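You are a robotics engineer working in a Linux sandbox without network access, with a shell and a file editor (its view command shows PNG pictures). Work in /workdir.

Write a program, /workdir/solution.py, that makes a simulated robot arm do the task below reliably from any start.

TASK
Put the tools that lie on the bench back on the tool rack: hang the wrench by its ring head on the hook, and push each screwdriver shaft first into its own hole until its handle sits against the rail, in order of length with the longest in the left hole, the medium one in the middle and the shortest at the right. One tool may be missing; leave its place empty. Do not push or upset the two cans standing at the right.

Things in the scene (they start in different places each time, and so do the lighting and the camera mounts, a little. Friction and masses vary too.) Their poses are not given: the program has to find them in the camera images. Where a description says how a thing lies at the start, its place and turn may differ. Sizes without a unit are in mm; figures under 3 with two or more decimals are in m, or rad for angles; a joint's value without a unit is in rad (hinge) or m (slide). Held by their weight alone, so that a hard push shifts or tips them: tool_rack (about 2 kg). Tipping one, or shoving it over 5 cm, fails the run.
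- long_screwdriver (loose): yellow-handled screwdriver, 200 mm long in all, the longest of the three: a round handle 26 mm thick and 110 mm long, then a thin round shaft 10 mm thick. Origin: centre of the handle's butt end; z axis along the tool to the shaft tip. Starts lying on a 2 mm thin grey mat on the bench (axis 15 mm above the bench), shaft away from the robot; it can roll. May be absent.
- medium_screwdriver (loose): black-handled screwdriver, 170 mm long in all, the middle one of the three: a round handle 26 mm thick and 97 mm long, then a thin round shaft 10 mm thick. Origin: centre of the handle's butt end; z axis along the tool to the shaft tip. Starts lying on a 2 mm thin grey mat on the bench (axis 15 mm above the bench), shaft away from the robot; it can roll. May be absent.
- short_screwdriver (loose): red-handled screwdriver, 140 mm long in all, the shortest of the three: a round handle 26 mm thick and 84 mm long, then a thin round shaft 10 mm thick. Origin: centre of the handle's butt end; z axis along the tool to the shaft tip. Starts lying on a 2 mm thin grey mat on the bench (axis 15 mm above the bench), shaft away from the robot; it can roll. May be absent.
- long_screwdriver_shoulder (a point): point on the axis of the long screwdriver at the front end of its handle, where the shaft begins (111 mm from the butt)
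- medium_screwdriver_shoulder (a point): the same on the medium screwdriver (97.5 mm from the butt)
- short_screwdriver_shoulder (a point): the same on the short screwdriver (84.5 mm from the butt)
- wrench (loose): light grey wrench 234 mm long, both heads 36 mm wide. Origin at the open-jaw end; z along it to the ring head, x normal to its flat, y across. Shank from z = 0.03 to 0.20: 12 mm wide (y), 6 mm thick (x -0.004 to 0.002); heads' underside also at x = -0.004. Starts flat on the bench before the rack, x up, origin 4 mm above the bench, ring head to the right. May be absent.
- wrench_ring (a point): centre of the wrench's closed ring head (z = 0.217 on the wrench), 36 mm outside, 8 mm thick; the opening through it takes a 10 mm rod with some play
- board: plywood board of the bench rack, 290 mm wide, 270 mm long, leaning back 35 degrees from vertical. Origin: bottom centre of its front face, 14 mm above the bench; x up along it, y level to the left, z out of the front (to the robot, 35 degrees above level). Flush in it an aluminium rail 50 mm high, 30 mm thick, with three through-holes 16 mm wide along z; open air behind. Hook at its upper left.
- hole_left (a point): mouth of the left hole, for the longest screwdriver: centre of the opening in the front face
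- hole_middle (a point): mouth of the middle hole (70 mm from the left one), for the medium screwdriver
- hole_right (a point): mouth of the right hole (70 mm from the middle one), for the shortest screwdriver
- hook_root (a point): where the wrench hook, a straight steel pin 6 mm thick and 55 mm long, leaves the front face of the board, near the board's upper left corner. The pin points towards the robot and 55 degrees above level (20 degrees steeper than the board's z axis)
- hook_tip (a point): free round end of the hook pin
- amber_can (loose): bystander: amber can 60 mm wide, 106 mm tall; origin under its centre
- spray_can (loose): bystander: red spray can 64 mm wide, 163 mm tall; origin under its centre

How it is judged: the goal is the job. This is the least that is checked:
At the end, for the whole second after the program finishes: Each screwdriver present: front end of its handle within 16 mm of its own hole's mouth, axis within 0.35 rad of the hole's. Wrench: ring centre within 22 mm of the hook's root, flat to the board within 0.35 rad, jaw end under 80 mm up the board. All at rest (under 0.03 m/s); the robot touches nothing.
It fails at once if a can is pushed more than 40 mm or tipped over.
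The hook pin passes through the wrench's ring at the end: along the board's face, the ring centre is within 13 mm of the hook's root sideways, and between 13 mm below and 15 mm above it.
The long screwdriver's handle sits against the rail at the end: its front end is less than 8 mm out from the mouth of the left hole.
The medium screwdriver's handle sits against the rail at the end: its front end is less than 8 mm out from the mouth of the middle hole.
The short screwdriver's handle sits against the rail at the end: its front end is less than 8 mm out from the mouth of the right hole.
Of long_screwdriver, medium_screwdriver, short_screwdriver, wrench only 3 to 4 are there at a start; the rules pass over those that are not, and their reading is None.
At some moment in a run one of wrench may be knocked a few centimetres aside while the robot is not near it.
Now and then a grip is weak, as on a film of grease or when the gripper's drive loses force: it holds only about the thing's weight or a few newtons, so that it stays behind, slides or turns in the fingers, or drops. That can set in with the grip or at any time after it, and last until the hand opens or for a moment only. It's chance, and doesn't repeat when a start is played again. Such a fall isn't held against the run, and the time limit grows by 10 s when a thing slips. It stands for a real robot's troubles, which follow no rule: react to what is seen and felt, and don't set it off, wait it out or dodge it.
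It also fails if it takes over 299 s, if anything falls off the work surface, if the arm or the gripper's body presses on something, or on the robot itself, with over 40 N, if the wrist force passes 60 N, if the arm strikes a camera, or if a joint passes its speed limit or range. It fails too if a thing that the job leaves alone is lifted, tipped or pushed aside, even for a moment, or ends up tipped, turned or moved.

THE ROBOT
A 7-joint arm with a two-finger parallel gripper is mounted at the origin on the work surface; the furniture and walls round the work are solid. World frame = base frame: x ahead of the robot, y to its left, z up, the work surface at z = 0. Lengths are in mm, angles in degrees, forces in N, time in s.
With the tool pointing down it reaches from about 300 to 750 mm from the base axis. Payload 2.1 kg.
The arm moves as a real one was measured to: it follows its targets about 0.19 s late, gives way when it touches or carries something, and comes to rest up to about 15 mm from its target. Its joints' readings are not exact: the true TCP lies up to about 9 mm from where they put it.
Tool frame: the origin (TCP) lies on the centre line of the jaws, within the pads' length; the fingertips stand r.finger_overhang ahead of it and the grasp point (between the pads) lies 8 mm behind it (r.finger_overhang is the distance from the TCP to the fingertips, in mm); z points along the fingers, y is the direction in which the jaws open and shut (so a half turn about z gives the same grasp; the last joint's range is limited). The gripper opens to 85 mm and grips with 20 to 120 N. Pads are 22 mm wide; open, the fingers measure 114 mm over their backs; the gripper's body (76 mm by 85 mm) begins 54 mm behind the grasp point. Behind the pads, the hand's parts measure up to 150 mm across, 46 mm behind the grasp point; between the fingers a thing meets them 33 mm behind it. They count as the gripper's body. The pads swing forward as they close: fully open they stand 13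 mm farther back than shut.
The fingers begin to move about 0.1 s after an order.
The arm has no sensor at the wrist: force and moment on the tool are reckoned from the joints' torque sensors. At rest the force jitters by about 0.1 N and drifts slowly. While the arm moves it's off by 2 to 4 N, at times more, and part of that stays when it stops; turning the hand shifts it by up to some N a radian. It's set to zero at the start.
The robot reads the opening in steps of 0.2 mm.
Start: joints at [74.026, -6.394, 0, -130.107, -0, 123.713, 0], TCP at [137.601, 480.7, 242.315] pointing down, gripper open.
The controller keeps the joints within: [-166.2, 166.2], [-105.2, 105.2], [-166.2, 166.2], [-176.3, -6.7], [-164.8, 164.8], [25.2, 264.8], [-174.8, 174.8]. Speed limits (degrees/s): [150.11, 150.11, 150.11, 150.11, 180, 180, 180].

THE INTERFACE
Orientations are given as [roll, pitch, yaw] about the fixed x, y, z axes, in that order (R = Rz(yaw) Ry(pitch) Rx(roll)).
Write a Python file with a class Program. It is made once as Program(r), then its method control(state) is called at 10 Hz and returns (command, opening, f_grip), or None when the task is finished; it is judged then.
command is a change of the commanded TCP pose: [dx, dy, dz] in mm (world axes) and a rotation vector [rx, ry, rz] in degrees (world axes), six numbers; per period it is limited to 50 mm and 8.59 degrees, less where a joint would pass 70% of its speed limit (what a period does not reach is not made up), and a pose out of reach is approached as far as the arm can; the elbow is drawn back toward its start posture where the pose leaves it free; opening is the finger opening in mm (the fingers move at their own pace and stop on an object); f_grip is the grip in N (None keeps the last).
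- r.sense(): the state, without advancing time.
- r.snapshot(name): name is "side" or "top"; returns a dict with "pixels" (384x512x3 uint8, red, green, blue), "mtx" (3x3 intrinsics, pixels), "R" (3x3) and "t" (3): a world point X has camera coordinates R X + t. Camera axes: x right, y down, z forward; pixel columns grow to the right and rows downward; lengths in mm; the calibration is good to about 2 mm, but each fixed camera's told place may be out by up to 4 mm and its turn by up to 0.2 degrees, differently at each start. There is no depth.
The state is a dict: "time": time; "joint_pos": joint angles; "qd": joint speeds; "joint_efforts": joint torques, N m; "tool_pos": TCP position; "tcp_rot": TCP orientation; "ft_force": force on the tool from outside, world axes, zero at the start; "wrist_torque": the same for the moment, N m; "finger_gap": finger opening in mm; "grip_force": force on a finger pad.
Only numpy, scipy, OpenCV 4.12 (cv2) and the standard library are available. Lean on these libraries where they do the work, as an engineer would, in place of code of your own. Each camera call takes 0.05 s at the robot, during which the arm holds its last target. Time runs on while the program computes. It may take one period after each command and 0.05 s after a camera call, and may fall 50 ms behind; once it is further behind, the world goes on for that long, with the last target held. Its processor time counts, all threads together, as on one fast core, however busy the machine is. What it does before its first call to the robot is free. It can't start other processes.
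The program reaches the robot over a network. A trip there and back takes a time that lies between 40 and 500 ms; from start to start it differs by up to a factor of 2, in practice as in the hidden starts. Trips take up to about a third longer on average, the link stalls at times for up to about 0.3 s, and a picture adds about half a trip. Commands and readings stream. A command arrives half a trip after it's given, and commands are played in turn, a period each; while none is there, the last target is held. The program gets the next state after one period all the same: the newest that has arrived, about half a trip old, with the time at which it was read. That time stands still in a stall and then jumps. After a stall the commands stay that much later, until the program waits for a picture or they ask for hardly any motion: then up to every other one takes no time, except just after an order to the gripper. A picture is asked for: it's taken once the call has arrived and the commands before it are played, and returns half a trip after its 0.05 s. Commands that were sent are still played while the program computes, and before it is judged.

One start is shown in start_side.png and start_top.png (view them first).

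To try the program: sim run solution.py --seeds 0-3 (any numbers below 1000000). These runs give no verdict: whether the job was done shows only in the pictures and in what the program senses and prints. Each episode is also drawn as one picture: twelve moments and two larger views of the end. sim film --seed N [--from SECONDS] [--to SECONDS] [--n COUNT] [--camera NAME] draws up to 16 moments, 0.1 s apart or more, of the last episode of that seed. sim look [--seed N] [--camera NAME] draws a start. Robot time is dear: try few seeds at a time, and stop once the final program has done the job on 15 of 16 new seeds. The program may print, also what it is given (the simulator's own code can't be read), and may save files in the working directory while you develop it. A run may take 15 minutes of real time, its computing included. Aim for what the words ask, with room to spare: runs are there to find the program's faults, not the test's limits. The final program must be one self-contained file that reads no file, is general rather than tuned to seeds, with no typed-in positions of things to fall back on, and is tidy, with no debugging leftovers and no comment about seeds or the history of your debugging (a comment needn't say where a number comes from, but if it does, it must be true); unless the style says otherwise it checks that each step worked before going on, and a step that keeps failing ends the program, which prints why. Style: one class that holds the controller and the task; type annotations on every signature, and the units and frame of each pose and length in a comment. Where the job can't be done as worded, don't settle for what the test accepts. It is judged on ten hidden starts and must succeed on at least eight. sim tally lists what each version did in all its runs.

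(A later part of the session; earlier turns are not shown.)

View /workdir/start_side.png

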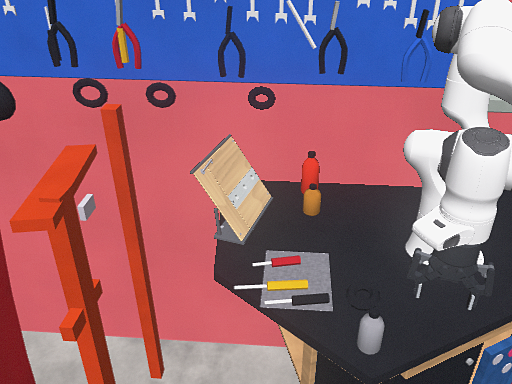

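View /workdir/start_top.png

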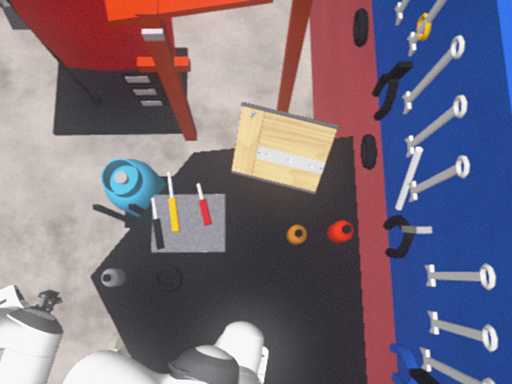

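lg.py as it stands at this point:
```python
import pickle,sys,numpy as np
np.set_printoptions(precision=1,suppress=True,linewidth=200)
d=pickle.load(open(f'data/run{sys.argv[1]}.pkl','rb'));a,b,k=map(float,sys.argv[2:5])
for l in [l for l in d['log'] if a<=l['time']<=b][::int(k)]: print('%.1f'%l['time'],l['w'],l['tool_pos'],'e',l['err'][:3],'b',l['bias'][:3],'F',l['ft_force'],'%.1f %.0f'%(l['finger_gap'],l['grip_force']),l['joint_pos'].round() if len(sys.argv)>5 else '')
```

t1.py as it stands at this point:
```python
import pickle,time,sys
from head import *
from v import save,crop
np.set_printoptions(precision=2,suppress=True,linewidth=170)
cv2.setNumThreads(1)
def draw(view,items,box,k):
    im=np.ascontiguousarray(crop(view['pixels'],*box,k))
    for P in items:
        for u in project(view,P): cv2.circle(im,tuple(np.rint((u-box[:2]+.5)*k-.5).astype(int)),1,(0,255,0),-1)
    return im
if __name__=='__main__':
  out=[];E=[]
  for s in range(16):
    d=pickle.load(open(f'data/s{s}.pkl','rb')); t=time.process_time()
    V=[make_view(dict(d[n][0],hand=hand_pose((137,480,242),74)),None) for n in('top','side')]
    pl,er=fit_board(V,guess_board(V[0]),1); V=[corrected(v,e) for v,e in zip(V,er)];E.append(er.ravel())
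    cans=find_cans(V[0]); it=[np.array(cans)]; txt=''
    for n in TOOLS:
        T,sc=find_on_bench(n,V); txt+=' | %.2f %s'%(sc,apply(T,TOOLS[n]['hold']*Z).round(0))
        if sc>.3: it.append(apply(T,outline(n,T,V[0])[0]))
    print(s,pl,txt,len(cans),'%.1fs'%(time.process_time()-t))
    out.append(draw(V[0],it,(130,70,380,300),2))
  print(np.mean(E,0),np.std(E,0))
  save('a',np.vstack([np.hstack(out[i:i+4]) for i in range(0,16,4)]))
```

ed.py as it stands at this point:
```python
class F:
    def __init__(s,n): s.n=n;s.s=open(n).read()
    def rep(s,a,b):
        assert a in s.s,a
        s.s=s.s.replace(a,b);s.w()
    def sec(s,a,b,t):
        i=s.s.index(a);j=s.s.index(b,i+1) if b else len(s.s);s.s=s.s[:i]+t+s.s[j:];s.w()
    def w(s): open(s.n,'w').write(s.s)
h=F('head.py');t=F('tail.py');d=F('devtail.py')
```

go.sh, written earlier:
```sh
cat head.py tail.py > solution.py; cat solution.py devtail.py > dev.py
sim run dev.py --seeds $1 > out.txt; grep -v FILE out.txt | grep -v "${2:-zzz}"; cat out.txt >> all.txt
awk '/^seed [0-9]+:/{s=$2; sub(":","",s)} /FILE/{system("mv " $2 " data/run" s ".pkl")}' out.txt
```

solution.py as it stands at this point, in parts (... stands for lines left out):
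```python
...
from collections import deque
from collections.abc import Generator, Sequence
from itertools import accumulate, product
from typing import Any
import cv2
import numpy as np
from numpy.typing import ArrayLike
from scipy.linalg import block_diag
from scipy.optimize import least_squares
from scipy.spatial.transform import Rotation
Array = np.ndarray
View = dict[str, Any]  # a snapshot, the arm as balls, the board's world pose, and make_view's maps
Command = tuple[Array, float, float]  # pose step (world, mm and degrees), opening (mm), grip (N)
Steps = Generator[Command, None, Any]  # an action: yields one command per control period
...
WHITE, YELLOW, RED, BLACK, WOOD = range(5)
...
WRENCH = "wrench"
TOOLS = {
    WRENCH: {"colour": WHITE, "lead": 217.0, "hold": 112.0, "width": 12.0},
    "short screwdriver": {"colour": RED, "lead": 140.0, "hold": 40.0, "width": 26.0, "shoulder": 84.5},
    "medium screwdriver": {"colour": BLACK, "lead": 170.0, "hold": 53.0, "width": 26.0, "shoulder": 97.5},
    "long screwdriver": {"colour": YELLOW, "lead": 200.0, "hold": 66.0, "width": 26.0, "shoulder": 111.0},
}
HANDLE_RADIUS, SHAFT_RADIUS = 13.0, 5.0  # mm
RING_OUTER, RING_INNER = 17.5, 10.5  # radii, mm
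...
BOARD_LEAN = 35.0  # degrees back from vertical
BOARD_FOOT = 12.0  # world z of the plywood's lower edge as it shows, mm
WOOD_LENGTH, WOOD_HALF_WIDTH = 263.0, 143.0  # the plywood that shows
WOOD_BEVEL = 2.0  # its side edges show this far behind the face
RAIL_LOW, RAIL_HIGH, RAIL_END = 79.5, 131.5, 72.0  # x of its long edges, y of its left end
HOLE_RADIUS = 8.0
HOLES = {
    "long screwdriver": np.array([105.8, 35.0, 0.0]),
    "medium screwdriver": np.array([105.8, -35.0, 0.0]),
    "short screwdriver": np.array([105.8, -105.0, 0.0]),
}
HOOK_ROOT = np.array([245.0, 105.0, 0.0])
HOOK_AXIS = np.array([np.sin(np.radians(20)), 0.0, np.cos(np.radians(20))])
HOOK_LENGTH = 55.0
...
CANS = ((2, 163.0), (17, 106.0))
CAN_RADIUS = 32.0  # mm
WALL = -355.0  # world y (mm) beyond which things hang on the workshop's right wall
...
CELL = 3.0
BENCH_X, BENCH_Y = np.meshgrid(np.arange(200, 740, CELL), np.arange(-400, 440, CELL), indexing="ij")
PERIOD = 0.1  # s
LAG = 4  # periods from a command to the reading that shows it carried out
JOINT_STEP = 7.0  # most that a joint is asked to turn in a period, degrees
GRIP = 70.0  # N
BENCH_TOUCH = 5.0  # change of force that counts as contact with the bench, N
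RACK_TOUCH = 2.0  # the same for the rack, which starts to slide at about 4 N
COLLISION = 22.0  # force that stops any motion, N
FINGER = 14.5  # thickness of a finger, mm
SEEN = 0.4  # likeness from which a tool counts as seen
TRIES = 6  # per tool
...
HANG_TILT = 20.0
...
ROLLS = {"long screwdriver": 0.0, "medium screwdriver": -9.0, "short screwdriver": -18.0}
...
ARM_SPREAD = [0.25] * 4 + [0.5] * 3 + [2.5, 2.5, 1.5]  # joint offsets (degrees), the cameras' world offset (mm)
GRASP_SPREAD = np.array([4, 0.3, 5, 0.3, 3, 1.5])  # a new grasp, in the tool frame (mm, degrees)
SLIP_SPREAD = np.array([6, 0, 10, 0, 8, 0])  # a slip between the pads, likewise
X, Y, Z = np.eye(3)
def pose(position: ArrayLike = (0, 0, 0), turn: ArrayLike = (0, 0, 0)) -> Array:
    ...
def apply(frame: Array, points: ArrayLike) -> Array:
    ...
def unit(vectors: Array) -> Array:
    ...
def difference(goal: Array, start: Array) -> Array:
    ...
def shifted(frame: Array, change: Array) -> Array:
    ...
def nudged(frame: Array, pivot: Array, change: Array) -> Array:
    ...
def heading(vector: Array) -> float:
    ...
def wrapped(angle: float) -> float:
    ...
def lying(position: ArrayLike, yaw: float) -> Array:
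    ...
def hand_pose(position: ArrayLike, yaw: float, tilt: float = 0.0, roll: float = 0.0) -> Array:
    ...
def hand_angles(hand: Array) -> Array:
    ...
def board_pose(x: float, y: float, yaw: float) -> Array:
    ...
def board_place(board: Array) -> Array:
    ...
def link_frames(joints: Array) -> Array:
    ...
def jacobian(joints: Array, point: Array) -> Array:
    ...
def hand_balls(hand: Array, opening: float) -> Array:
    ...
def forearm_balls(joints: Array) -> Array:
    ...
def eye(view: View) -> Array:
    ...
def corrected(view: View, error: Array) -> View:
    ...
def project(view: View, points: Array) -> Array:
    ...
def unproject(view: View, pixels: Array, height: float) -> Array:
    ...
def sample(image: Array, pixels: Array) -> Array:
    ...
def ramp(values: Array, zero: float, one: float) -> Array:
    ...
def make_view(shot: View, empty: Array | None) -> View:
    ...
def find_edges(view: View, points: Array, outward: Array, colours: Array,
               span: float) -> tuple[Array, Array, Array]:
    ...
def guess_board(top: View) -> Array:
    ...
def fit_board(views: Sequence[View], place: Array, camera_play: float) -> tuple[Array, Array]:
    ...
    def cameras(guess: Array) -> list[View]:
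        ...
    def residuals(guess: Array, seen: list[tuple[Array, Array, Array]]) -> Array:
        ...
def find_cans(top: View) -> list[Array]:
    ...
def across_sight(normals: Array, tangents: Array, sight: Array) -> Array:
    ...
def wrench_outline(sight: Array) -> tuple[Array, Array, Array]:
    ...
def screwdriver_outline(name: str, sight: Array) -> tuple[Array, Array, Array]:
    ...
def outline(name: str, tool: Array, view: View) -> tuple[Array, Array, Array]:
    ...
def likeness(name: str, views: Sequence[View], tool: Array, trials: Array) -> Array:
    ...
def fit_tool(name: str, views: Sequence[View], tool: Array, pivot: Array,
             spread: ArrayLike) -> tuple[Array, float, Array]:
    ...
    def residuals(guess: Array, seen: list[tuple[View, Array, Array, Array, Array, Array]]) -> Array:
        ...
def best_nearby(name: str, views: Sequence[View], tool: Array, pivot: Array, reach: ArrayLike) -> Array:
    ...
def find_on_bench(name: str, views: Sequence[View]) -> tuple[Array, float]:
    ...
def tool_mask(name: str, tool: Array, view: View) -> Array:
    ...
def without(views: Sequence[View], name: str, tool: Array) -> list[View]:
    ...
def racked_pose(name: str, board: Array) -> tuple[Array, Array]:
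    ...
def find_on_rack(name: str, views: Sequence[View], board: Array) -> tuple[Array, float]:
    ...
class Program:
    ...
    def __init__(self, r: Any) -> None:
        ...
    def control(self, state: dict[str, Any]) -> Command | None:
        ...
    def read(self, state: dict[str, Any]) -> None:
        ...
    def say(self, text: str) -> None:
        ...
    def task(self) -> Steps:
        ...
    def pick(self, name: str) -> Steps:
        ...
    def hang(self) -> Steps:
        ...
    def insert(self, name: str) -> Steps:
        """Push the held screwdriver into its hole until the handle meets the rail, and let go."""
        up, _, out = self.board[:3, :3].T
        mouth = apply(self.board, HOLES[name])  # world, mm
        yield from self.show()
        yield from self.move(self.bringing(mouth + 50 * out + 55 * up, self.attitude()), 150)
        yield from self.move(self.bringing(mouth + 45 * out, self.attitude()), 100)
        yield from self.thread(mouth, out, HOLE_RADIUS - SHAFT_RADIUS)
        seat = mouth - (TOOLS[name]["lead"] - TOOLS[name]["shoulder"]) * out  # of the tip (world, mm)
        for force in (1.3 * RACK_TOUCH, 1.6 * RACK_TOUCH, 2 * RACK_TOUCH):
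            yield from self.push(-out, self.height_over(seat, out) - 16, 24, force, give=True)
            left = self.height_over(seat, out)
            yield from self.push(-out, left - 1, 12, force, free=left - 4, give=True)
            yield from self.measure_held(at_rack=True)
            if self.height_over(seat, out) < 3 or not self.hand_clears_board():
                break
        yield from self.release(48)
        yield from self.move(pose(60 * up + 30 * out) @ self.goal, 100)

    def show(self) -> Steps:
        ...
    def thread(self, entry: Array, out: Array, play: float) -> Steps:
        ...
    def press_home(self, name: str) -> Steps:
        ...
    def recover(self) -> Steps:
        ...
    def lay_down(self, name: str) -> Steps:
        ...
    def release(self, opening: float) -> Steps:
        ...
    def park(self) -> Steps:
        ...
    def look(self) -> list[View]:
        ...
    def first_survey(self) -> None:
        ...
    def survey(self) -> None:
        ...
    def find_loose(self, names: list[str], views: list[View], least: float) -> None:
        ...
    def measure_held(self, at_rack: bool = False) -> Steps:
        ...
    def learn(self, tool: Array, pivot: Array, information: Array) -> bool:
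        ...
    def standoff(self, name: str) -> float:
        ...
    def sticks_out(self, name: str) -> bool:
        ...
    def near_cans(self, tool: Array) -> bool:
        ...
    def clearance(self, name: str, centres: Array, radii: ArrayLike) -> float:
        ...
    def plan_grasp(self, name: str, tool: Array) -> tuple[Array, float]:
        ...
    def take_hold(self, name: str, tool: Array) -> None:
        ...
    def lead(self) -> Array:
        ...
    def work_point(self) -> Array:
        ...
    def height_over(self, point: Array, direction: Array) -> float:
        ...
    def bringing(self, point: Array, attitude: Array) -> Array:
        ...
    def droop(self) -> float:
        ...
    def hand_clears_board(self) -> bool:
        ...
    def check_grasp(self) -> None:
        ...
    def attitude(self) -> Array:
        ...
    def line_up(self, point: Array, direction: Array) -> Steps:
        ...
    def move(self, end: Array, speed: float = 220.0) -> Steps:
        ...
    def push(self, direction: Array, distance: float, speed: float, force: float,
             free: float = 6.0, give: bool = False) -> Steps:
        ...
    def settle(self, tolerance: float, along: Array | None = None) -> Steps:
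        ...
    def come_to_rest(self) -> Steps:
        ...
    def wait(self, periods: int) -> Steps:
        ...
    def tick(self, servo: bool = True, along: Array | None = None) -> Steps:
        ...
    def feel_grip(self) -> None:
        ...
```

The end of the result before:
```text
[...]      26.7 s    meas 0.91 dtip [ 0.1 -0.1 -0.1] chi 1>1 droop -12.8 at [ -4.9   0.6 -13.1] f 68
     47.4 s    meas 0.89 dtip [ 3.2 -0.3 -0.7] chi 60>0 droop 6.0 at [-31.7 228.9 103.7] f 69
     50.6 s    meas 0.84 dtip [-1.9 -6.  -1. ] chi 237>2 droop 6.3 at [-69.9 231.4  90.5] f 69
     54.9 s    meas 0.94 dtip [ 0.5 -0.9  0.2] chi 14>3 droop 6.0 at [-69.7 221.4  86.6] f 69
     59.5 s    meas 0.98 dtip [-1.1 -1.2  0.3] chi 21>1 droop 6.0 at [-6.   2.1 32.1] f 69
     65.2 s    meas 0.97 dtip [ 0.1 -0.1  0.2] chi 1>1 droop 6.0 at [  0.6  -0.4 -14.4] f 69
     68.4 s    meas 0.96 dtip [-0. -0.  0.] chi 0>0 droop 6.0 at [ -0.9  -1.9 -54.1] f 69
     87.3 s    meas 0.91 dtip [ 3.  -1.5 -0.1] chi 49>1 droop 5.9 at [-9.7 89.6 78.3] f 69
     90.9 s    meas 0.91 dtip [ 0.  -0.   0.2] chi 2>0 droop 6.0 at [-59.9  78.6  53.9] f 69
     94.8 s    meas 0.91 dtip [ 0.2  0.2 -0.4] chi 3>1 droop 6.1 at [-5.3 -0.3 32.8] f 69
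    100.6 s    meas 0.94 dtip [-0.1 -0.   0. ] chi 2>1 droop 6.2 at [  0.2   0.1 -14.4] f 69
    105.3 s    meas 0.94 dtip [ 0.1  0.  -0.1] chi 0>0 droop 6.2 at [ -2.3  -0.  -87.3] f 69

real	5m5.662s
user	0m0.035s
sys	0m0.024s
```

```bash
cd /workdir; grep -B2 "125.3 s  long screwdriver: it has" all.txt; python3 lg.py 0 122 133 4; python3 - <<'E'
from t1 import *
from solution import *
d=pickle.load(open('data/run0.pkl','rb'))
for L in d['looks']:
    if 34<L['t']<76:
        V=[make_view(dict(v,board=L['board']),e) for v,e in zip(L['v'],d['empty'])];T,s=find_on_rack(WRENCH,V,L['board']);print(L['t'],s,(np.linalg.inv(L['board'])@T)[:3,3])
from ed import *
t.rep('''        yield from self.release(48)
''','''        # Let go from higher up, the handle would fall into its sag and bounce off the rail.
        yield from self.move(nudged(self.board, HOLES[name] - 15 * Z, np.array([0, 0, 1.5, 0, -8, 0]))
                             @ np.linalg.inv(self.board) @ self.goal, 20)
        yield from self.release(48)
''')
E
sim film --seed 0 --from 122 --to 134 --n 12; time bash go.sh 7-10 "meas"
```

```text
    112.2 s    survey [0.93, 0.79, 0.67, 0.06] q [ 0.1  0.   0.3  0.1  0.9 -0.6 -0.1 -0.2  1.5  1.1] dB 0.0 wre[242.2 105.    5.8]8d sho[ 103.2 -105.     3.8]12d med[102.1 -34.9   4.9]12d | lon[371. 137.]26d
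    125.3 s    meas 0.94 dtip [ 6.4 -0.2  0.1] chi 148>0 droop 2.9 at [-10.7  88.3  83.4] f 69
    125.3 s  long screwdriver: it has slipped too far in the fingers
122.0 pick/wait [438.7 164.9  13.1] e [-5.3 -2.3  0.8] b [6.  2.7 0. ] F [ 2.2 -1.   0.2] 23.8 70 
122.5 pick/move [438.7 164.9  13.1] e [-5.7 -1.5 -0. ] b [4.8 2.1 0. ] F [ 2.3 -1.2  0. ] 23.8 70 
122.9 pick/move [440.1 165.4  15.9] e [-7.1 -2.1 10.2] b [3.2 1.4 0. ] F [ 1.9 -1.  -2.3] 23.8 69 
123.3 insert/show/move [443.  167.4  39. ] e [-9.8 -4.4 10. ] b [2.7 1.2 0. ] F [ 3.4 -0.8 -0.7] 23.8 69 
123.6 insert/show/move [442.  166.6  52.4] e [-7.2 -7.3  5.9] b [1.1 0.5 0. ] F [ 3.1 -1.2 -0.9] 23.8 69 
124.0 insert/show/move [456.8 128.7  67.3] e [ -4.3 -19.6  13.6] b [0.3 0.1 0. ] F [ 1.7 -0.6 -0.9] 25.0 23 
124.4 insert/show/move [477.1  65.1  98.3] e [ -4.2 -20.9  13.4] b [0.2 0.1 0. ] F [ 3.4 -3.2  0.4] 23.6 69 
124.8 insert/show/measure_held/come_to_rest [486.6  26.3 118. ] e [-1.4 -8.1  8.9] b [0.2 0.1 0. ] F [ 2.5 -5.7 -0.7] 23.6 69 
125.3 recover/lay_down/move [486.8  24.2 118.5] e [-0.5 -3.3  8.2] b [0.2 0.1 0. ] F [ 3.8 -4.6 -0.8] 23.6 69 
126.0 recover/lay_down/move [486.6  23.9 118.4] e [-0.3 -3.   8.4] b [0.1 0.  0. ] F [ 3.6 -4.7 -0.1] 23.6 69 
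126.4 recover/lay_down/move [470.3  -2.7 120.9] e [-2.5  3.  11. ] b [0. 0. 0.] F [ 4.4 -4.8 -0.4] 23.6 69 
126.8 recover/lay_down/move [439.1 -43.4 132.1] e [-6.9  3.6  4.3] b [0. 0. 0.] F [ 3.1 -5.5 -1.1] 23.6 69 
127.2 recover/lay_down/move [428.5 -42.3 120. ] e [2.5 1.1 2. ] b [0. 0. 0.] F [ 3.2 -5.8 -0.1] 23.6 69 
127.7 recover/lay_down/move [426.6 -41.6  75.2] e [4.4 0.8 1.1] b [0. 0. 0.] F [ 4.1 -5.2  0.4] 23.6 69 
128.1 recover/lay_down/settle [424.7 -41.3  48.7] e [6.3 0.6 4.4] b [1.6 0.2 0.9] F [ 3.3 -5.2 -0.6] 23.6 69 
128.4 recover/lay_down/settle [426.1 -40.9  49.1] e [4.8 0.2 3.6] b [4.7 0.5 3.2] F [ 3.3 -5.2 -0.4] 23.6 69 
128.8 recover/lay_down/settle [429.6 -40.7  50.9] e [ 1.3 -0.1  1.2] b [5.9 0.5 4.3] F [ 3.2 -4.7 -1.5] 23.6 69 
129.2 recover/lay_down/push [430.8 -40.7  51.5] e [ 0.1 -0.1  0. ] b [6.2 0.4 4.3] F [ 3.7 -4.9 -1.9] 23.6 69 
129.7 recover/lay_down/push [431.2 -40.7  46.2] e [-0.4 -0.   0. ] b [6.  0.3 4.3] F [ 3.2 -5.  -1.1] 23.6 69 
130.1 recover/lay_down/push [430.1 -40.6  35.4] e [ 0.7 -0.   0. ] b [6.2 0.3 4.3] F [ 3.  -6.3 -0.3] 23.6 69 
130.4 recover/lay_down/push [429.2 -40.5  25.8] e [ 1.6 -0.2  0. ] b [6.8 0.3 4.3] F [ 3.  -5.1 -0.4] 23.6 69 
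130.8 recover/lay_down/push [429.8 -40.5  16.1] e [ 0.9 -0.2  0. ] b [7.5 0.2 4.3] F [ 3.3 -4.8  0.2] 23.6 69 
131.3 recover/lay_down/push [433.7 -40.5  14.1] e [-3.  -0.2  0. ] b [6.6 0.1 4.3] F [ 1.1 -4.5  9. ] 23.6 70 
131.7 recover/release/wait [436.4 -40.3  14. ] e [ -5.9  -0.7 -22.5] b [6.2 0.  0. ] F [ 0.2 -4.1 12.8] 23.6 70 
132.1 recover/release/wait [436.7 -40.8  14.1] e [-6.2 -0.3 -0.1] b [6.2 0.  0. ] F [ 3.  -4.9 -0.3] 44.9 0 
132.4 park/move [436.7 -41.   14.1] e [-6.2 -0.1 -0.1] b [5.7 0.  0. ] F [ 3.2 -4.9 -0.4] 44.9 0 
132.8 park/move [436.3 -41.   15.5] e [-5.8 -0.1  3.2] b [1.5 0.  0. ] F [ 3.  -5.  -1.3] 44.9 0 
34.9 0.9451303069493664 [ 24.29 105.32   4.88]
39.3083 0.9379909010187014 [ 24.19 105.26   4.61]
48.4333 0.9174895601463504 [26.97 75.92  4.05]
51.5333 0.9118064049482345 [26.82 75.96  4.37]
55.9833 0.9151789543307817 [27.23 76.05  3.62]
60.4083 0.8717184563989149 [27.71 72.32  0.31]
65.5667 0.8555162678162257 [27.02 70.67 -1.27]
69.2083 0.7986543892960375 [27.43 74.46  2.89]
75.525 0.935687199147651 [26.88 75.77  4.66]
picture: /workdir/pics/part_1_0.png
seed 7: ran (141.47 s, 3.26 s of it while the program computed)
  peaks (forces smoothed over 0.04 s; joint_speed as a share of its limit): {'wrist_N': 8.06, 'joint_speed': 0.4}
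  printed:
      0.0 s  On the bench: short screwdriver, medium screwdriver, long screwdriver.
     41.1 s    survey [0.67, 0.17, 0.06] q [ 0.2 -0.   0.2 -0.   1.  -0.6  0.2 -0.8 -0.   0.3] dB 1.8 sho[ 102.1 -105.4    2. ]13d | lon[378.  74.]9d med[388. 159.]13d
     77.6 s    survey [0.66, 0.64, 0.06] q [ 0.2 -0.   0.2 -0.   0.9 -0.6  0.  -0.6  0.3  0.4] dB 1.6 sho[ 102.3 -105.3    3.4]12d med[101.6 -34.9   3.5]12d | lon[378.  74.]9d
    114.5 s    survey [0.66, 0.63, 0.69] q [ 0.1 -0.1  0.3 -0.   0.9 -0.6 -0.1 -0.7  0.1  0.3] dB 3.9 sho[ 101.7 -105.3    2.8]12d med[102.6 -34.8   5.7]12d lon[101.7  35.3   4.3]13d | 
    126.8 s    survey [0.67, 0.64, 0.7] q [ 0.1 -0.1  0.3 -0.   0.9 -0.6 -0.1 -0.7  0.1  0.3] dB 0.0 sho[ 101.6 -105.3    2.9]12d med[102.8 -34.7   5.8]12d lon[101.6  35.4   4.3]13d | 
    139.2 s    survey [0.66, 0.64, 0.67] q [ 0.1 -0.1  0.3 -0.   0.9 -0.6 -0.1 -0.7  0.1  0.3] dB 0.0 sho[ 103.1 -105.4    2.6]12d med[102.4 -34.9   3.1]12d lon[101.9  35.3   3.5]13d | 
    139.2 s  On the rack: short screwdriver, medium screwdriver, long screwdriver.
seed 8: ran (156.63 s, 5.02 s of it while the program computed)
  peaks (forces smoothed over 0.04 s; joint_speed as a share of its limit): {'wrist_N': 9.58, 'joint_speed': 0.39}
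  printed:
      0.0 s  On the bench: wrench, short screwdriver, medium screwdriver, long screwdriver.
     33.6 s    survey [0.94, 0.06, 0.08, 0.06] q [ 0.1 -0.1  0.3 -0.2  0.5 -0.3  0.1  0.1 -3.6  0. ] dB 0.0 wre[242.2 106.    5.6]3d | lon[365. 174.]10d sho[339. 241.]4d med[375.  95.]-17d
     72.6 s    survey [0.94, 0.62, 0.16, 0.06] q [ 0.2 -0.1  0.3 -0.   0.9 -0.8  0.1 -0.2 -3.9  2. ] dB 0.9 wre[242.2 106.1   6. ]3d sho[ 101.4 -105.1    2. ]13d | lon[365. 174.]10d med[375.  95.]-17d
    108.1 s    survey [0.94, 0.63, 0.58, 0.06] q [ 0.2 -0.1  0.3 -0.1  1.1 -0.7  0.3 -0.  -2.9  2.1] dB 0.0 wre[242.3 106.1   6.1]3d sho[ 101.5 -105.     2. ]13d med[102.3 -34.7   3.5]13d | lon[365. 174.]10d
    145.5 s    survey [0.94, 0.64, 0.59, 0.53] q [ 0.2 -0.1  0.3 -0.1  1.1 -0.6  0.3 -0.3 -3.   2.2] dB 1.2 wre[241.9 106.    6.1]3d sho[ 101.6 -105.2    2.6]12d med[102.6 -34.7   4. ]16d | lon[533. -67.]-16d
    149.8 s  long screwdriver: no longer lies where it was seen
    154.8 s    survey [0.86, 0.67, 0.57, 0.63] q [ 0.2 -0.1  0.3 -0.1  1.1 -0.6  0.3 -0.3 -3.   2.2] dB 28.2 wre[240.9 106.3   5.6]3d sho[ 101.6 -105.1    2.9]12d med[102.5 -34.8   3.6]15d lon[101.5  35.6   3.9]13d | 
    154.8 s  On the rack: wrench, short screwdriver, medium screwdriver, long screwdriver.
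seed 9: ran (114.59 s, 3.19 s of it while the program computed)
  peaks (forces smoothed over 0.04 s; joint_speed as a share of its limit): {'wrist_N': 9.1, 'joint_speed': 0.39}
  printed:
      0.0 s  On the bench: wrench, medium screwdriver, long screwdriver.
     34.0 s    survey [0.95, 0.08, 0.06] q [ 0.2 -0.   0.3  0.   0.5  0.2  0.1  2.1 -0.8  0. ] dB 0.0 wre[241.6 105.3   4.7]0d | lon[383. 200.]27d med[363. 150.]-22d
     74.7 s    survey [0.94, 0.86, 0.06] q [ 0.2 -0.1  0.2 -0.   1.1 -0.6 -0.2  1.8  2.   0.6] dB 0.0 wre[241.9 104.5   4.9]8d med[101.8 -34.2   4.3]12d | lon[383. 200.]27d
    112.5 s    survey [0.94, 0.85, 0.61] q [ 0.2 -0.1  0.3 -0.   1.  -0.6 -0.2  2.1  1.9  0.8] dB 2.1 wre[241.6 105.1   5.6]8d med[102.  -34.2   3.3]13d lon[101.7  35.9   4.5]13d | 
    112.5 s  On the rack: wrench, medium screwdriver, long screwdriver.
seed 10: ran (161.68 s, 8.68 s of it while the program computed)
  peaks (forces smoothed over 0.04 s; joint_speed as a share of its limit): {'wrist_N': 9.89, 'joint_speed': 0.39}
  printed:
      0.0 s  On the bench: wrench, medium screwdriver, long screwdriver.
     13.0 s  wrench: the grip is weak
     13.2 s  while laying it down: it slipped out of the fingers
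     19.6 s    survey [0.0, 0.08, 0.06] q [0. 0. 0. 0. 0. 0. 0. 0. 0. 0.] dB 0.0  | wre[482. -72.]-117d lon[356. 167.]-13d med[389.  88.]-10d
     53.6 s    survey [0.94, 0.09, 0.06] q [ 0.2  0.1  0.3 -0.   0.7 -0.2  0.3  1.8 -1.1  0.2] dB 0.0 wre[241.9 105.1   5. ]1d | lon[356. 167.]-13d med[389.  88.]-10d
     94.8 s    survey [0.94, 0.4, 0.06] q [ 0.2  0.   0.3  0.1  1.  -0.7 -0.   0.5  0.7  1.3] dB 0.0 wre[242.4 105.2   4.7]1d | lon[356. 167.]-13d med[ 552. -172.]-18d
     99.8 s  medium screwdriver: no longer lies where it was seen
    105.2 s    survey [0.93, 0.39, 0.06] q [ 0.2  0.   0.3  0.1  1.  -0.7 -0.   0.5  0.7  1.3] dB 26.4 wre[241.4 105.1   5.3]1d | lon[356. 167.]-13d
    105.2 s  medium screwdriver: not in sight
    108.0 s    survey [0.93, 0.39, 0.06] q [ 0.2  0.   0.3  0.1  1.  -0.7 -0.   0.5  0.7  1.3] dB 0.0 wre[241.4 105.    5.2]1d | lon[356. 167.]-13d
    108.0 s  medium screwdriver: not in sight
    110.8 s    survey [0.94, 0.4, 0.06] q [ 0.2  0.   0.3  0.1  1.  -0.7 -0.   0.5  0.7  1.3] dB 0.0 wre[241.3 105.    5.2]1d | lon[356. 167.]-13d
    110.8 s  medium screwdriver: not in sight
    113.5 s    survey [0.93, 0.41, 0.06] q [ 0.2  0.   0.3  0.1  1.  -0.7 -0.   0.5  0.7  1.3] dB 0.0 wre[241.3 105.    5.3]1d | lon[356. 167.]-13d
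    113.5 s  medium screwdriver: not in sight
    116.1 s    survey [0.94, 0.4, 0.06] q [ 0.2  0.   0.3  0.1  1.  -0.7 -0.   0.5  0.7  1.3] dB 0.0 wre[241.4 105.    5.2]1d | lon[356. 167.]-13d med[ 649. -352.]81d
    159.5 s    survey [0.94, 0.4, 0.57] q [ 0.2 -0.   0.3  0.1  1.  -0.7 -0.2  0.2  0.9  1.5] dB 1.5 wre[241.1 105.3   5.5]1d lon[101.7  36.1   4.6]13d | med[ 543. -201.]-20d
    Stopped: not in place after 6 tries: medium screwdriver.
seed 7 drawn, picture: /workdir/pics/film_31_7.png
seed 8 drawn, picture: /workdir/pics/film_31_8.png
seed 9 drawn, picture: /workdir/pics/film_31_9.png
seed 10 drawn, picture: /workdir/pics/film_31_10.png
4 run

real	4m50.421s
user	0m0.054s
sys	0m0.015s
```

```bash
cd /workdir; cat > an9.py <<'E'
from t1 import *
from solution import *
rows=[]
for s,t in[(8,145.5),(10,94.8),(10,159.5),(7,126.8)]:
    d=pickle.load(open(f'data/run{s}.pkl','rb'));L=min(d['looks'],key=lambda L:abs(L['t']-t));r=[]
    for v,e in zip(L['v'],d['empty']):
        v=make_view(dict(v,board=L['board']),e);c=np.rint(project(v,apply(L['board'],(95,-35,50)))).astype(int);box=(c[0]-48,c[1]-36,c[0]+48,c[1]+36)
        r.append(draw(v,[apply(T,outline(n,T,v)[0]) for n in HOLES for T,sc in[find_on_rack(n,[v],L['board'])] if sc>.2],box,5))
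        r.append(crop(v['match']@np.array([[255,255,255],[255,255,0],[255,0,0],[0,0,255.]]),*box,5))
    rows.append(np.hstack(r))
save('a',np.vstack(rows))
E
python3 an9.py; python3 lg.py 7 106 111 2; python3 lg.py 7 120 124 2;python3 lg.py 10 11 14 2; grep -A22 "^seed 10:" out.txt | grep meas
```

View /workdir/pics/a.png

```text
106.1 insert/push [583.4 -93.6 130.2] e [0.4 0.  0.5] b [ 1.2 -2.6  2.4] F [-0.4 -3.2 -1.2] 23.8 69 
106.3 insert/push [587.1 -95.  127.6] e [0.4 0.1 0.5] b [ 1.3 -2.6  2.6] F [-0.3 -1.6 -1. ] 23.8 69 
106.5 insert/push [591.1 -96.4 124.9] e [0.3 0.1 0.4] b [ 1.4 -2.6  2.7] F [-0.6 -2.8 -1.5] 23.8 69 
106.7 insert/push [594.7 -97.6 122.4] e [0.3 0.1 0.3] b [ 1.5 -2.6  2.8] F [-1.1 -2.6 -0.9] 23.8 69 
106.9 insert/push [597.8 -98.7 120.1] e [0.3 0.1 0.4] b [ 1.6 -2.6  2.8] F [-1.3 -2.6 -1.3] 23.8 69 
107.1 insert/push [600.  -99.4 118.9] e [0.1 0.1 0.1] b [ 1.6 -2.5  2.9] F [-1.1 -2.9 -2.7] 23.8 69 
107.3 insert/push [ 601.7 -100.   118. ] e [-0.   0.1 -0. ] b [ 1.6 -2.5  2.9] F [-0.6 -2.7 -1.3] 23.8 69 
107.5 insert/push [ 601.8 -100.1  118.1] e [ 0.3 -0.1  0.4] b [ 1.8 -2.5  3.1] F [-1.9 -1.8 -0.4] 23.8 69 
107.7 insert/measure_held/come_to_rest [ 601.9 -100.1  118.2] e [ 2.8 -1.  -0.9] b [ 1.7 -2.5  3.5] F [-2.8 -1.5  0.1] 23.8 69 
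107.9 insert/measure_held/come_to_rest [ 602.  -100.1  118.4] e [ 5.  -1.8 -1.9] b [ 1.7 -2.5  3.5] F [-4.2 -1.4  0.1] 23.8 69 
108.4 insert/move [ 601.9 -100.1  118.4] e [ 0.8 -0.4  1.2] b [ 1.6 -2.4  3.3] F [-3.8 -1.4 -0.2] 23.8 69 
108.6 insert/move [ 601.9 -100.1  118.4] e [ 0.8 -0.4  1.2] b [ 1.5 -2.2  3. ] F [-3.3 -1.3 -0.2] 23.8 69 
108.8 insert/move [ 602.8 -100.   116.5] e [-0.7 -0.2  2.6] b [ 1.4 -2.1  2.9] F [-4.6 -1.5  2.7] 23.8 69 
109.0 insert/release/wait [603.1 -99.6 114.4] e [-4.6  0.9 -0.2] b [ 1.4 -2.1  2.9] F [-3.1 -2.4  1.1] 23.8 69 
109.2 insert/release/wait [601.7 -99.3 113.2] e [-4.3  1.  -0.3] b [ 1.4 -2.1  2.9] F [-1.8 -2.3  0.7] 23.8 69 
109.4 insert/release/wait [601.7 -99.5 112.2] e [-4.3  1.3  0.7] b [ 1.4 -2.1  2.9] F [-0.6 -3.  -0.1] 40.8 0 
109.6 insert/release/wait [601.7 -99.6 111.3] e [-4.2  1.3  1.6] b [ 1.4 -2.1  2.9] F [-0.6 -3.1 -0.3] 48.0 0 
109.8 insert/release/wait [601.7 -99.6 111.3] e [-4.3  1.4  1.7] b [ 1.4 -2.1  2.9] F [-0.3 -3.1 -0.6] 48.0 0 
110.0 insert/move [601.7 -99.6 111.3] e [-4.3  1.3  1.7] b [ 1.2 -1.8  2.5] F [-0.4 -3.  -0.6] 48.0 0 
110.2 insert/move [601.9 -99.6 111.9] e [-4.5  1.4  1. ] b [ 0.9 -1.3  1.8] F [-0.8 -3.3 -1.1] 48.0 0 
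110.3 insert/move [602.3 -99.7 112.8] e [-3.6  1.   9. ] b [ 0.6 -0.9  1.2] F [-1.3 -2.8 -1.5] 48.0 0 
110.6 insert/move [ 607.7 -100.7  134. ] e [-6.1  1.   8.2] b [ 0.5 -0.7  1. ] F [-0.2 -2.4 -0.8] 48.0 0 
110.8 park/move [ 608.3 -100.7  148.4] e [-3.7 -0.1 15.7] b [ 0.4 -0.6  0.8] F [-0.  -2.5 -1.8] 48.0 0 
120.0 press_home/settle [ 496.6 -135.8  150.9] e [1.1 2.2 0.4] b [0.7 1.2 0.3] F [-0.1 -1.6 -0.8] 0.0 0 
120.2 press_home/settle [ 497.1 -135.1  150.5] e [0.9 1.4 0.6] b [0.9 1.6 0.4] F [-0.5 -2.  -1. ] 0.0 0 
120.4 press_home/settle [ 497.6 -134.1  150. ] e [0.6 0.3 0.9] b [1.1 1.8 0.7] F [-1.  -1.9 -0.6] 0.0 0 
120.6 press_home/push [ 498.1 -133.3  149.7] e [ 0.4 -0.5  1.1] b [1.2 1.7 0.9] F [-0.5 -1.9 -1.2] 0.0 0 
120.8 press_home/push [ 498.6 -133.   149.4] e [ 0.3 -1.   1.1] b [1.4 1.3 1.4] F [-0.9 -3.  -1.5] 0.0 0 
121.0 press_home/push [ 499.2 -133.2  149.1] e [ 0.3 -1.   1.1] b [1.5 0.8 1.9] F [-0.7 -2.8 -0.3] 0.0 0 
121.2 press_home/push [ 499.7 -133.7  148.9] e [ 0.3 -0.7  0.9] b [1.6 0.6 2.2] F [-1.  -2.6 -0.7] 0.0 0 
121.4 press_home/push [ 500.8 -134.2  149.3] e [-0.1 -0.5  0.1] b [1.6 0.5 2.3] F [-1.1 -2.7 -0.6] 0.0 0 
121.6 press_home/push [ 502.9 -134.9  148.7] e [-0.4 -0.5 -0.4] b [1.5 0.3 2.2] F [-1.  -1.8  0.2] 0.0 0 
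121.8 press_home/push [ 505.2 -135.6  147.1] e [-0.3 -0.7 -0.1] b [1.4 0.2 2.1] F [-0.7 -2.3 -0.3] 0.0 0 
122.0 press_home/push [ 507.5 -136.4  145.4] e [-0.2 -0.8  0.1] b [ 1.3 -0.   2.1] F [-0.7 -1.6 -0.5] 0.0 0 
122.2 press_home/push [ 509.8 -137.3  144. ] e [-0.2 -0.8  0.2] b [ 1.3 -0.2  2.2] F [-0.2 -2.  -1.1] 0.0 0 
122.4 press_home/push [ 512.2 -138.2  142.6] e [-0.2 -0.8  0.1] b [ 1.2 -0.4  2.2] F [-1.2 -2.5 -0.2] 0.0 0 
122.6 press_home/push [ 514.4 -139.   141.3] e [-0.2 -0.8  0.1] b [ 1.2 -0.6  2.3] F [-0.8 -2.1 -0.6] 0.0 0 
122.8 press_home/move [ 515.4 -139.2  139.9] e [ 6.  -3.3 -2.7] b [ 1.1 -0.7  2.3] F [-4.2 -1.6  2.8] 0.0 2 
123.0 press_home/move [ 515.5 -139.1  139.8] e [ 8.3 -4.3 -4. ] b [ 0.9 -0.6  1.9] F [-4.5 -1.6  3.3] 0.0 2 
123.2 press_home/move [ 515.5 -138.2  140. ] e [-1.5 -1.5  1.5] b [ 0.8 -0.5  1.7] F [-1.1 -3.1  0.5] 0.0 0 
123.4 park/move [ 512.4 -136.1  142. ] e [-6.6 -0.6  4.4] b [ 0.7 -0.5  1.5] F [ 0.7 -3.  -0.7] 0.0 0 
123.6 park/move [ 507.5 -133.9  145.7] e [-8.2 -0.3  4.4] b [ 0.4 -0.3  0.8] F [-0.4 -1.6 -1. ] 0.0 0 
123.8 park/move [ 507.2 -133.6  155.1] e [-8.1 -0.5  2.1] b [ 0.3 -0.2  0.6] F [-0.5 -3.1 -1.6] 0.0 0 
11.1 pick/wait [ 426.3 -169.6    9.6] e [ 0.5  0.6 -7. ] b [ 6.  -4.6  0. ] F [-1.8 -0.4  7.8] 40.0 3 
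11.1 pick/wait [ 426.3 -169.6    9.6] e [0.4 0.7 2. ] b [ 6.  -4.6  0. ] F [-1.8  0.2  6.3] 40.0 2 
11.5 pick/wait [ 426.7 -169.5    9.9] e [0.1 0.5 1.8] b [ 6.  -4.6  0. ] F [ 0.7 -0.7  2.3] 40.0 0 
11.7 pick/wait [ 430.1 -170.4   11.4] e [-3.3  1.4  0.3] b [ 6.  -4.6  0. ] F [0.9 0.1 1.4] 15.5 1 
11.9 pick/wait [ 430.7 -170.2   11.7] e [-3.9  1.3 -0. ] b [ 6.  -4.6  0. ] F [ 1.5 -0.8 -0.8] 8.3 69 
12.1 pick/move [ 430.8 -169.9   11.7] e [-4.   0.8  1.2] b [ 5.9 -4.5  0. ] F [ 1.7 -0.3 -0.8] 11.6 9 
12.3 pick/move [ 430.9 -169.9   11.8] e [-4.2  0.8  1.2] b [ 5.2 -4.   0. ] F [ 1.8 -0.7 -0.9] 11.6 9 
12.5 pick/move [ 431.  -169.8   11.9] e [-4.5  0.9  2.2] b [ 4.3 -3.3  0. ] F [ 2.  -0.9 -0.6] 11.6 9 
12.7 pick/move [ 430.6 -170.    11.9] e [-4.5  1.3  9.1] b [ 3.6 -2.7  0. ] F [ 2.2 -0.4 -0.6] 11.6 9 
12.9 pick/move [ 431.4 -171.5   14.6] e [-5.2  2.8 17. ] b [ 3.  -2.3  0. ] F [ 1.8 -1.  -0.5] 11.6 5 
13.0 recover/lay_down/move [ 433.3 -173.3   18.6] e [-6.9  4.5 24.5] b [ 2.9 -2.2  0. ] F [ 1.9 -0.7 -0. ] 4.6 0 
13.3 recover/release/wait [ 437.4 -174.6   38.2] e [-10.7   5.6  14.5] b [ 2.9 -2.2  0. ] F [ 2.3 -0.7 -0.8] 0.0 0 
13.5 recover/release/wait [ 436.7 -173.9   47.4] e [-10.    4.9   8.2] b [ 2.9 -2.2  0. ] F [ 3.  -0.6  0.1] 0.0 0 
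13.7 recover/release/wait [ 435.6 -173.5   48.8] e [-8.8  4.5  6.8] b [ 2.9 -2.2  0. ] F [ 2.2 -0.4  0.4] 8.3 0 
13.9 recover/release/wait [ 434.7 -173.1   48.4] e [-8.   4.2  7.3] b [ 2.9 -2.2  0. ] F [ 2.6 -0.8  0.8] 39.5 0 
     37.3 s    meas 0.97 dtip [-1.2 -1.3  7.5] chi 332>0 droop -22.8 at [-134.9    0.7  128.5] f 69
     40.5 s    meas 0.95 dtip [-1.2 -2.5 -2.2] chi 153>2 droop -23.3 at [ 0.4 -0.1 26.3] f 69
     46.2 s    meas 0.92 dtip [-0.  -0.3  0.1] chi 5>1 droop -23.1 at [ -4.4   0.4 -12.8] f 69
     66.6 s    meas 0.64 dtip [ 3.7 -0.6 -0.1] chi 77>0 droop 6.5 at [-21.9 159.   94.2] f 69
     69.6 s    meas 0.63 dtip [-1.3 -4.4 -0.5] chi 104>1 droop 6.6 at [-65.6 161.1  73.3] f 69
     74.0 s    meas 0.68 dtip [-0.5 -0.4 -0.2] chi 2>1 droop 6.6 at [-63.9 148.7  70.3] f 69
     78.3 s    meas 0.74 dtip [-0.5 -0.6  0.6] chi 14>1 droop 6.1 at [-6.   2.4 32.3] f 69
     83.7 s    meas 0.53 dtip [ 0.   0.1 -0.1] chi 1>0 droop 6.1 at [ -0.   -0.3 -14.5] f 69
     88.0 s    meas 0.39 dtip [-0.  0. -0.] chi 0>0 droop 6.1 at [ -1.   -1.2 -70.7] f 69
```

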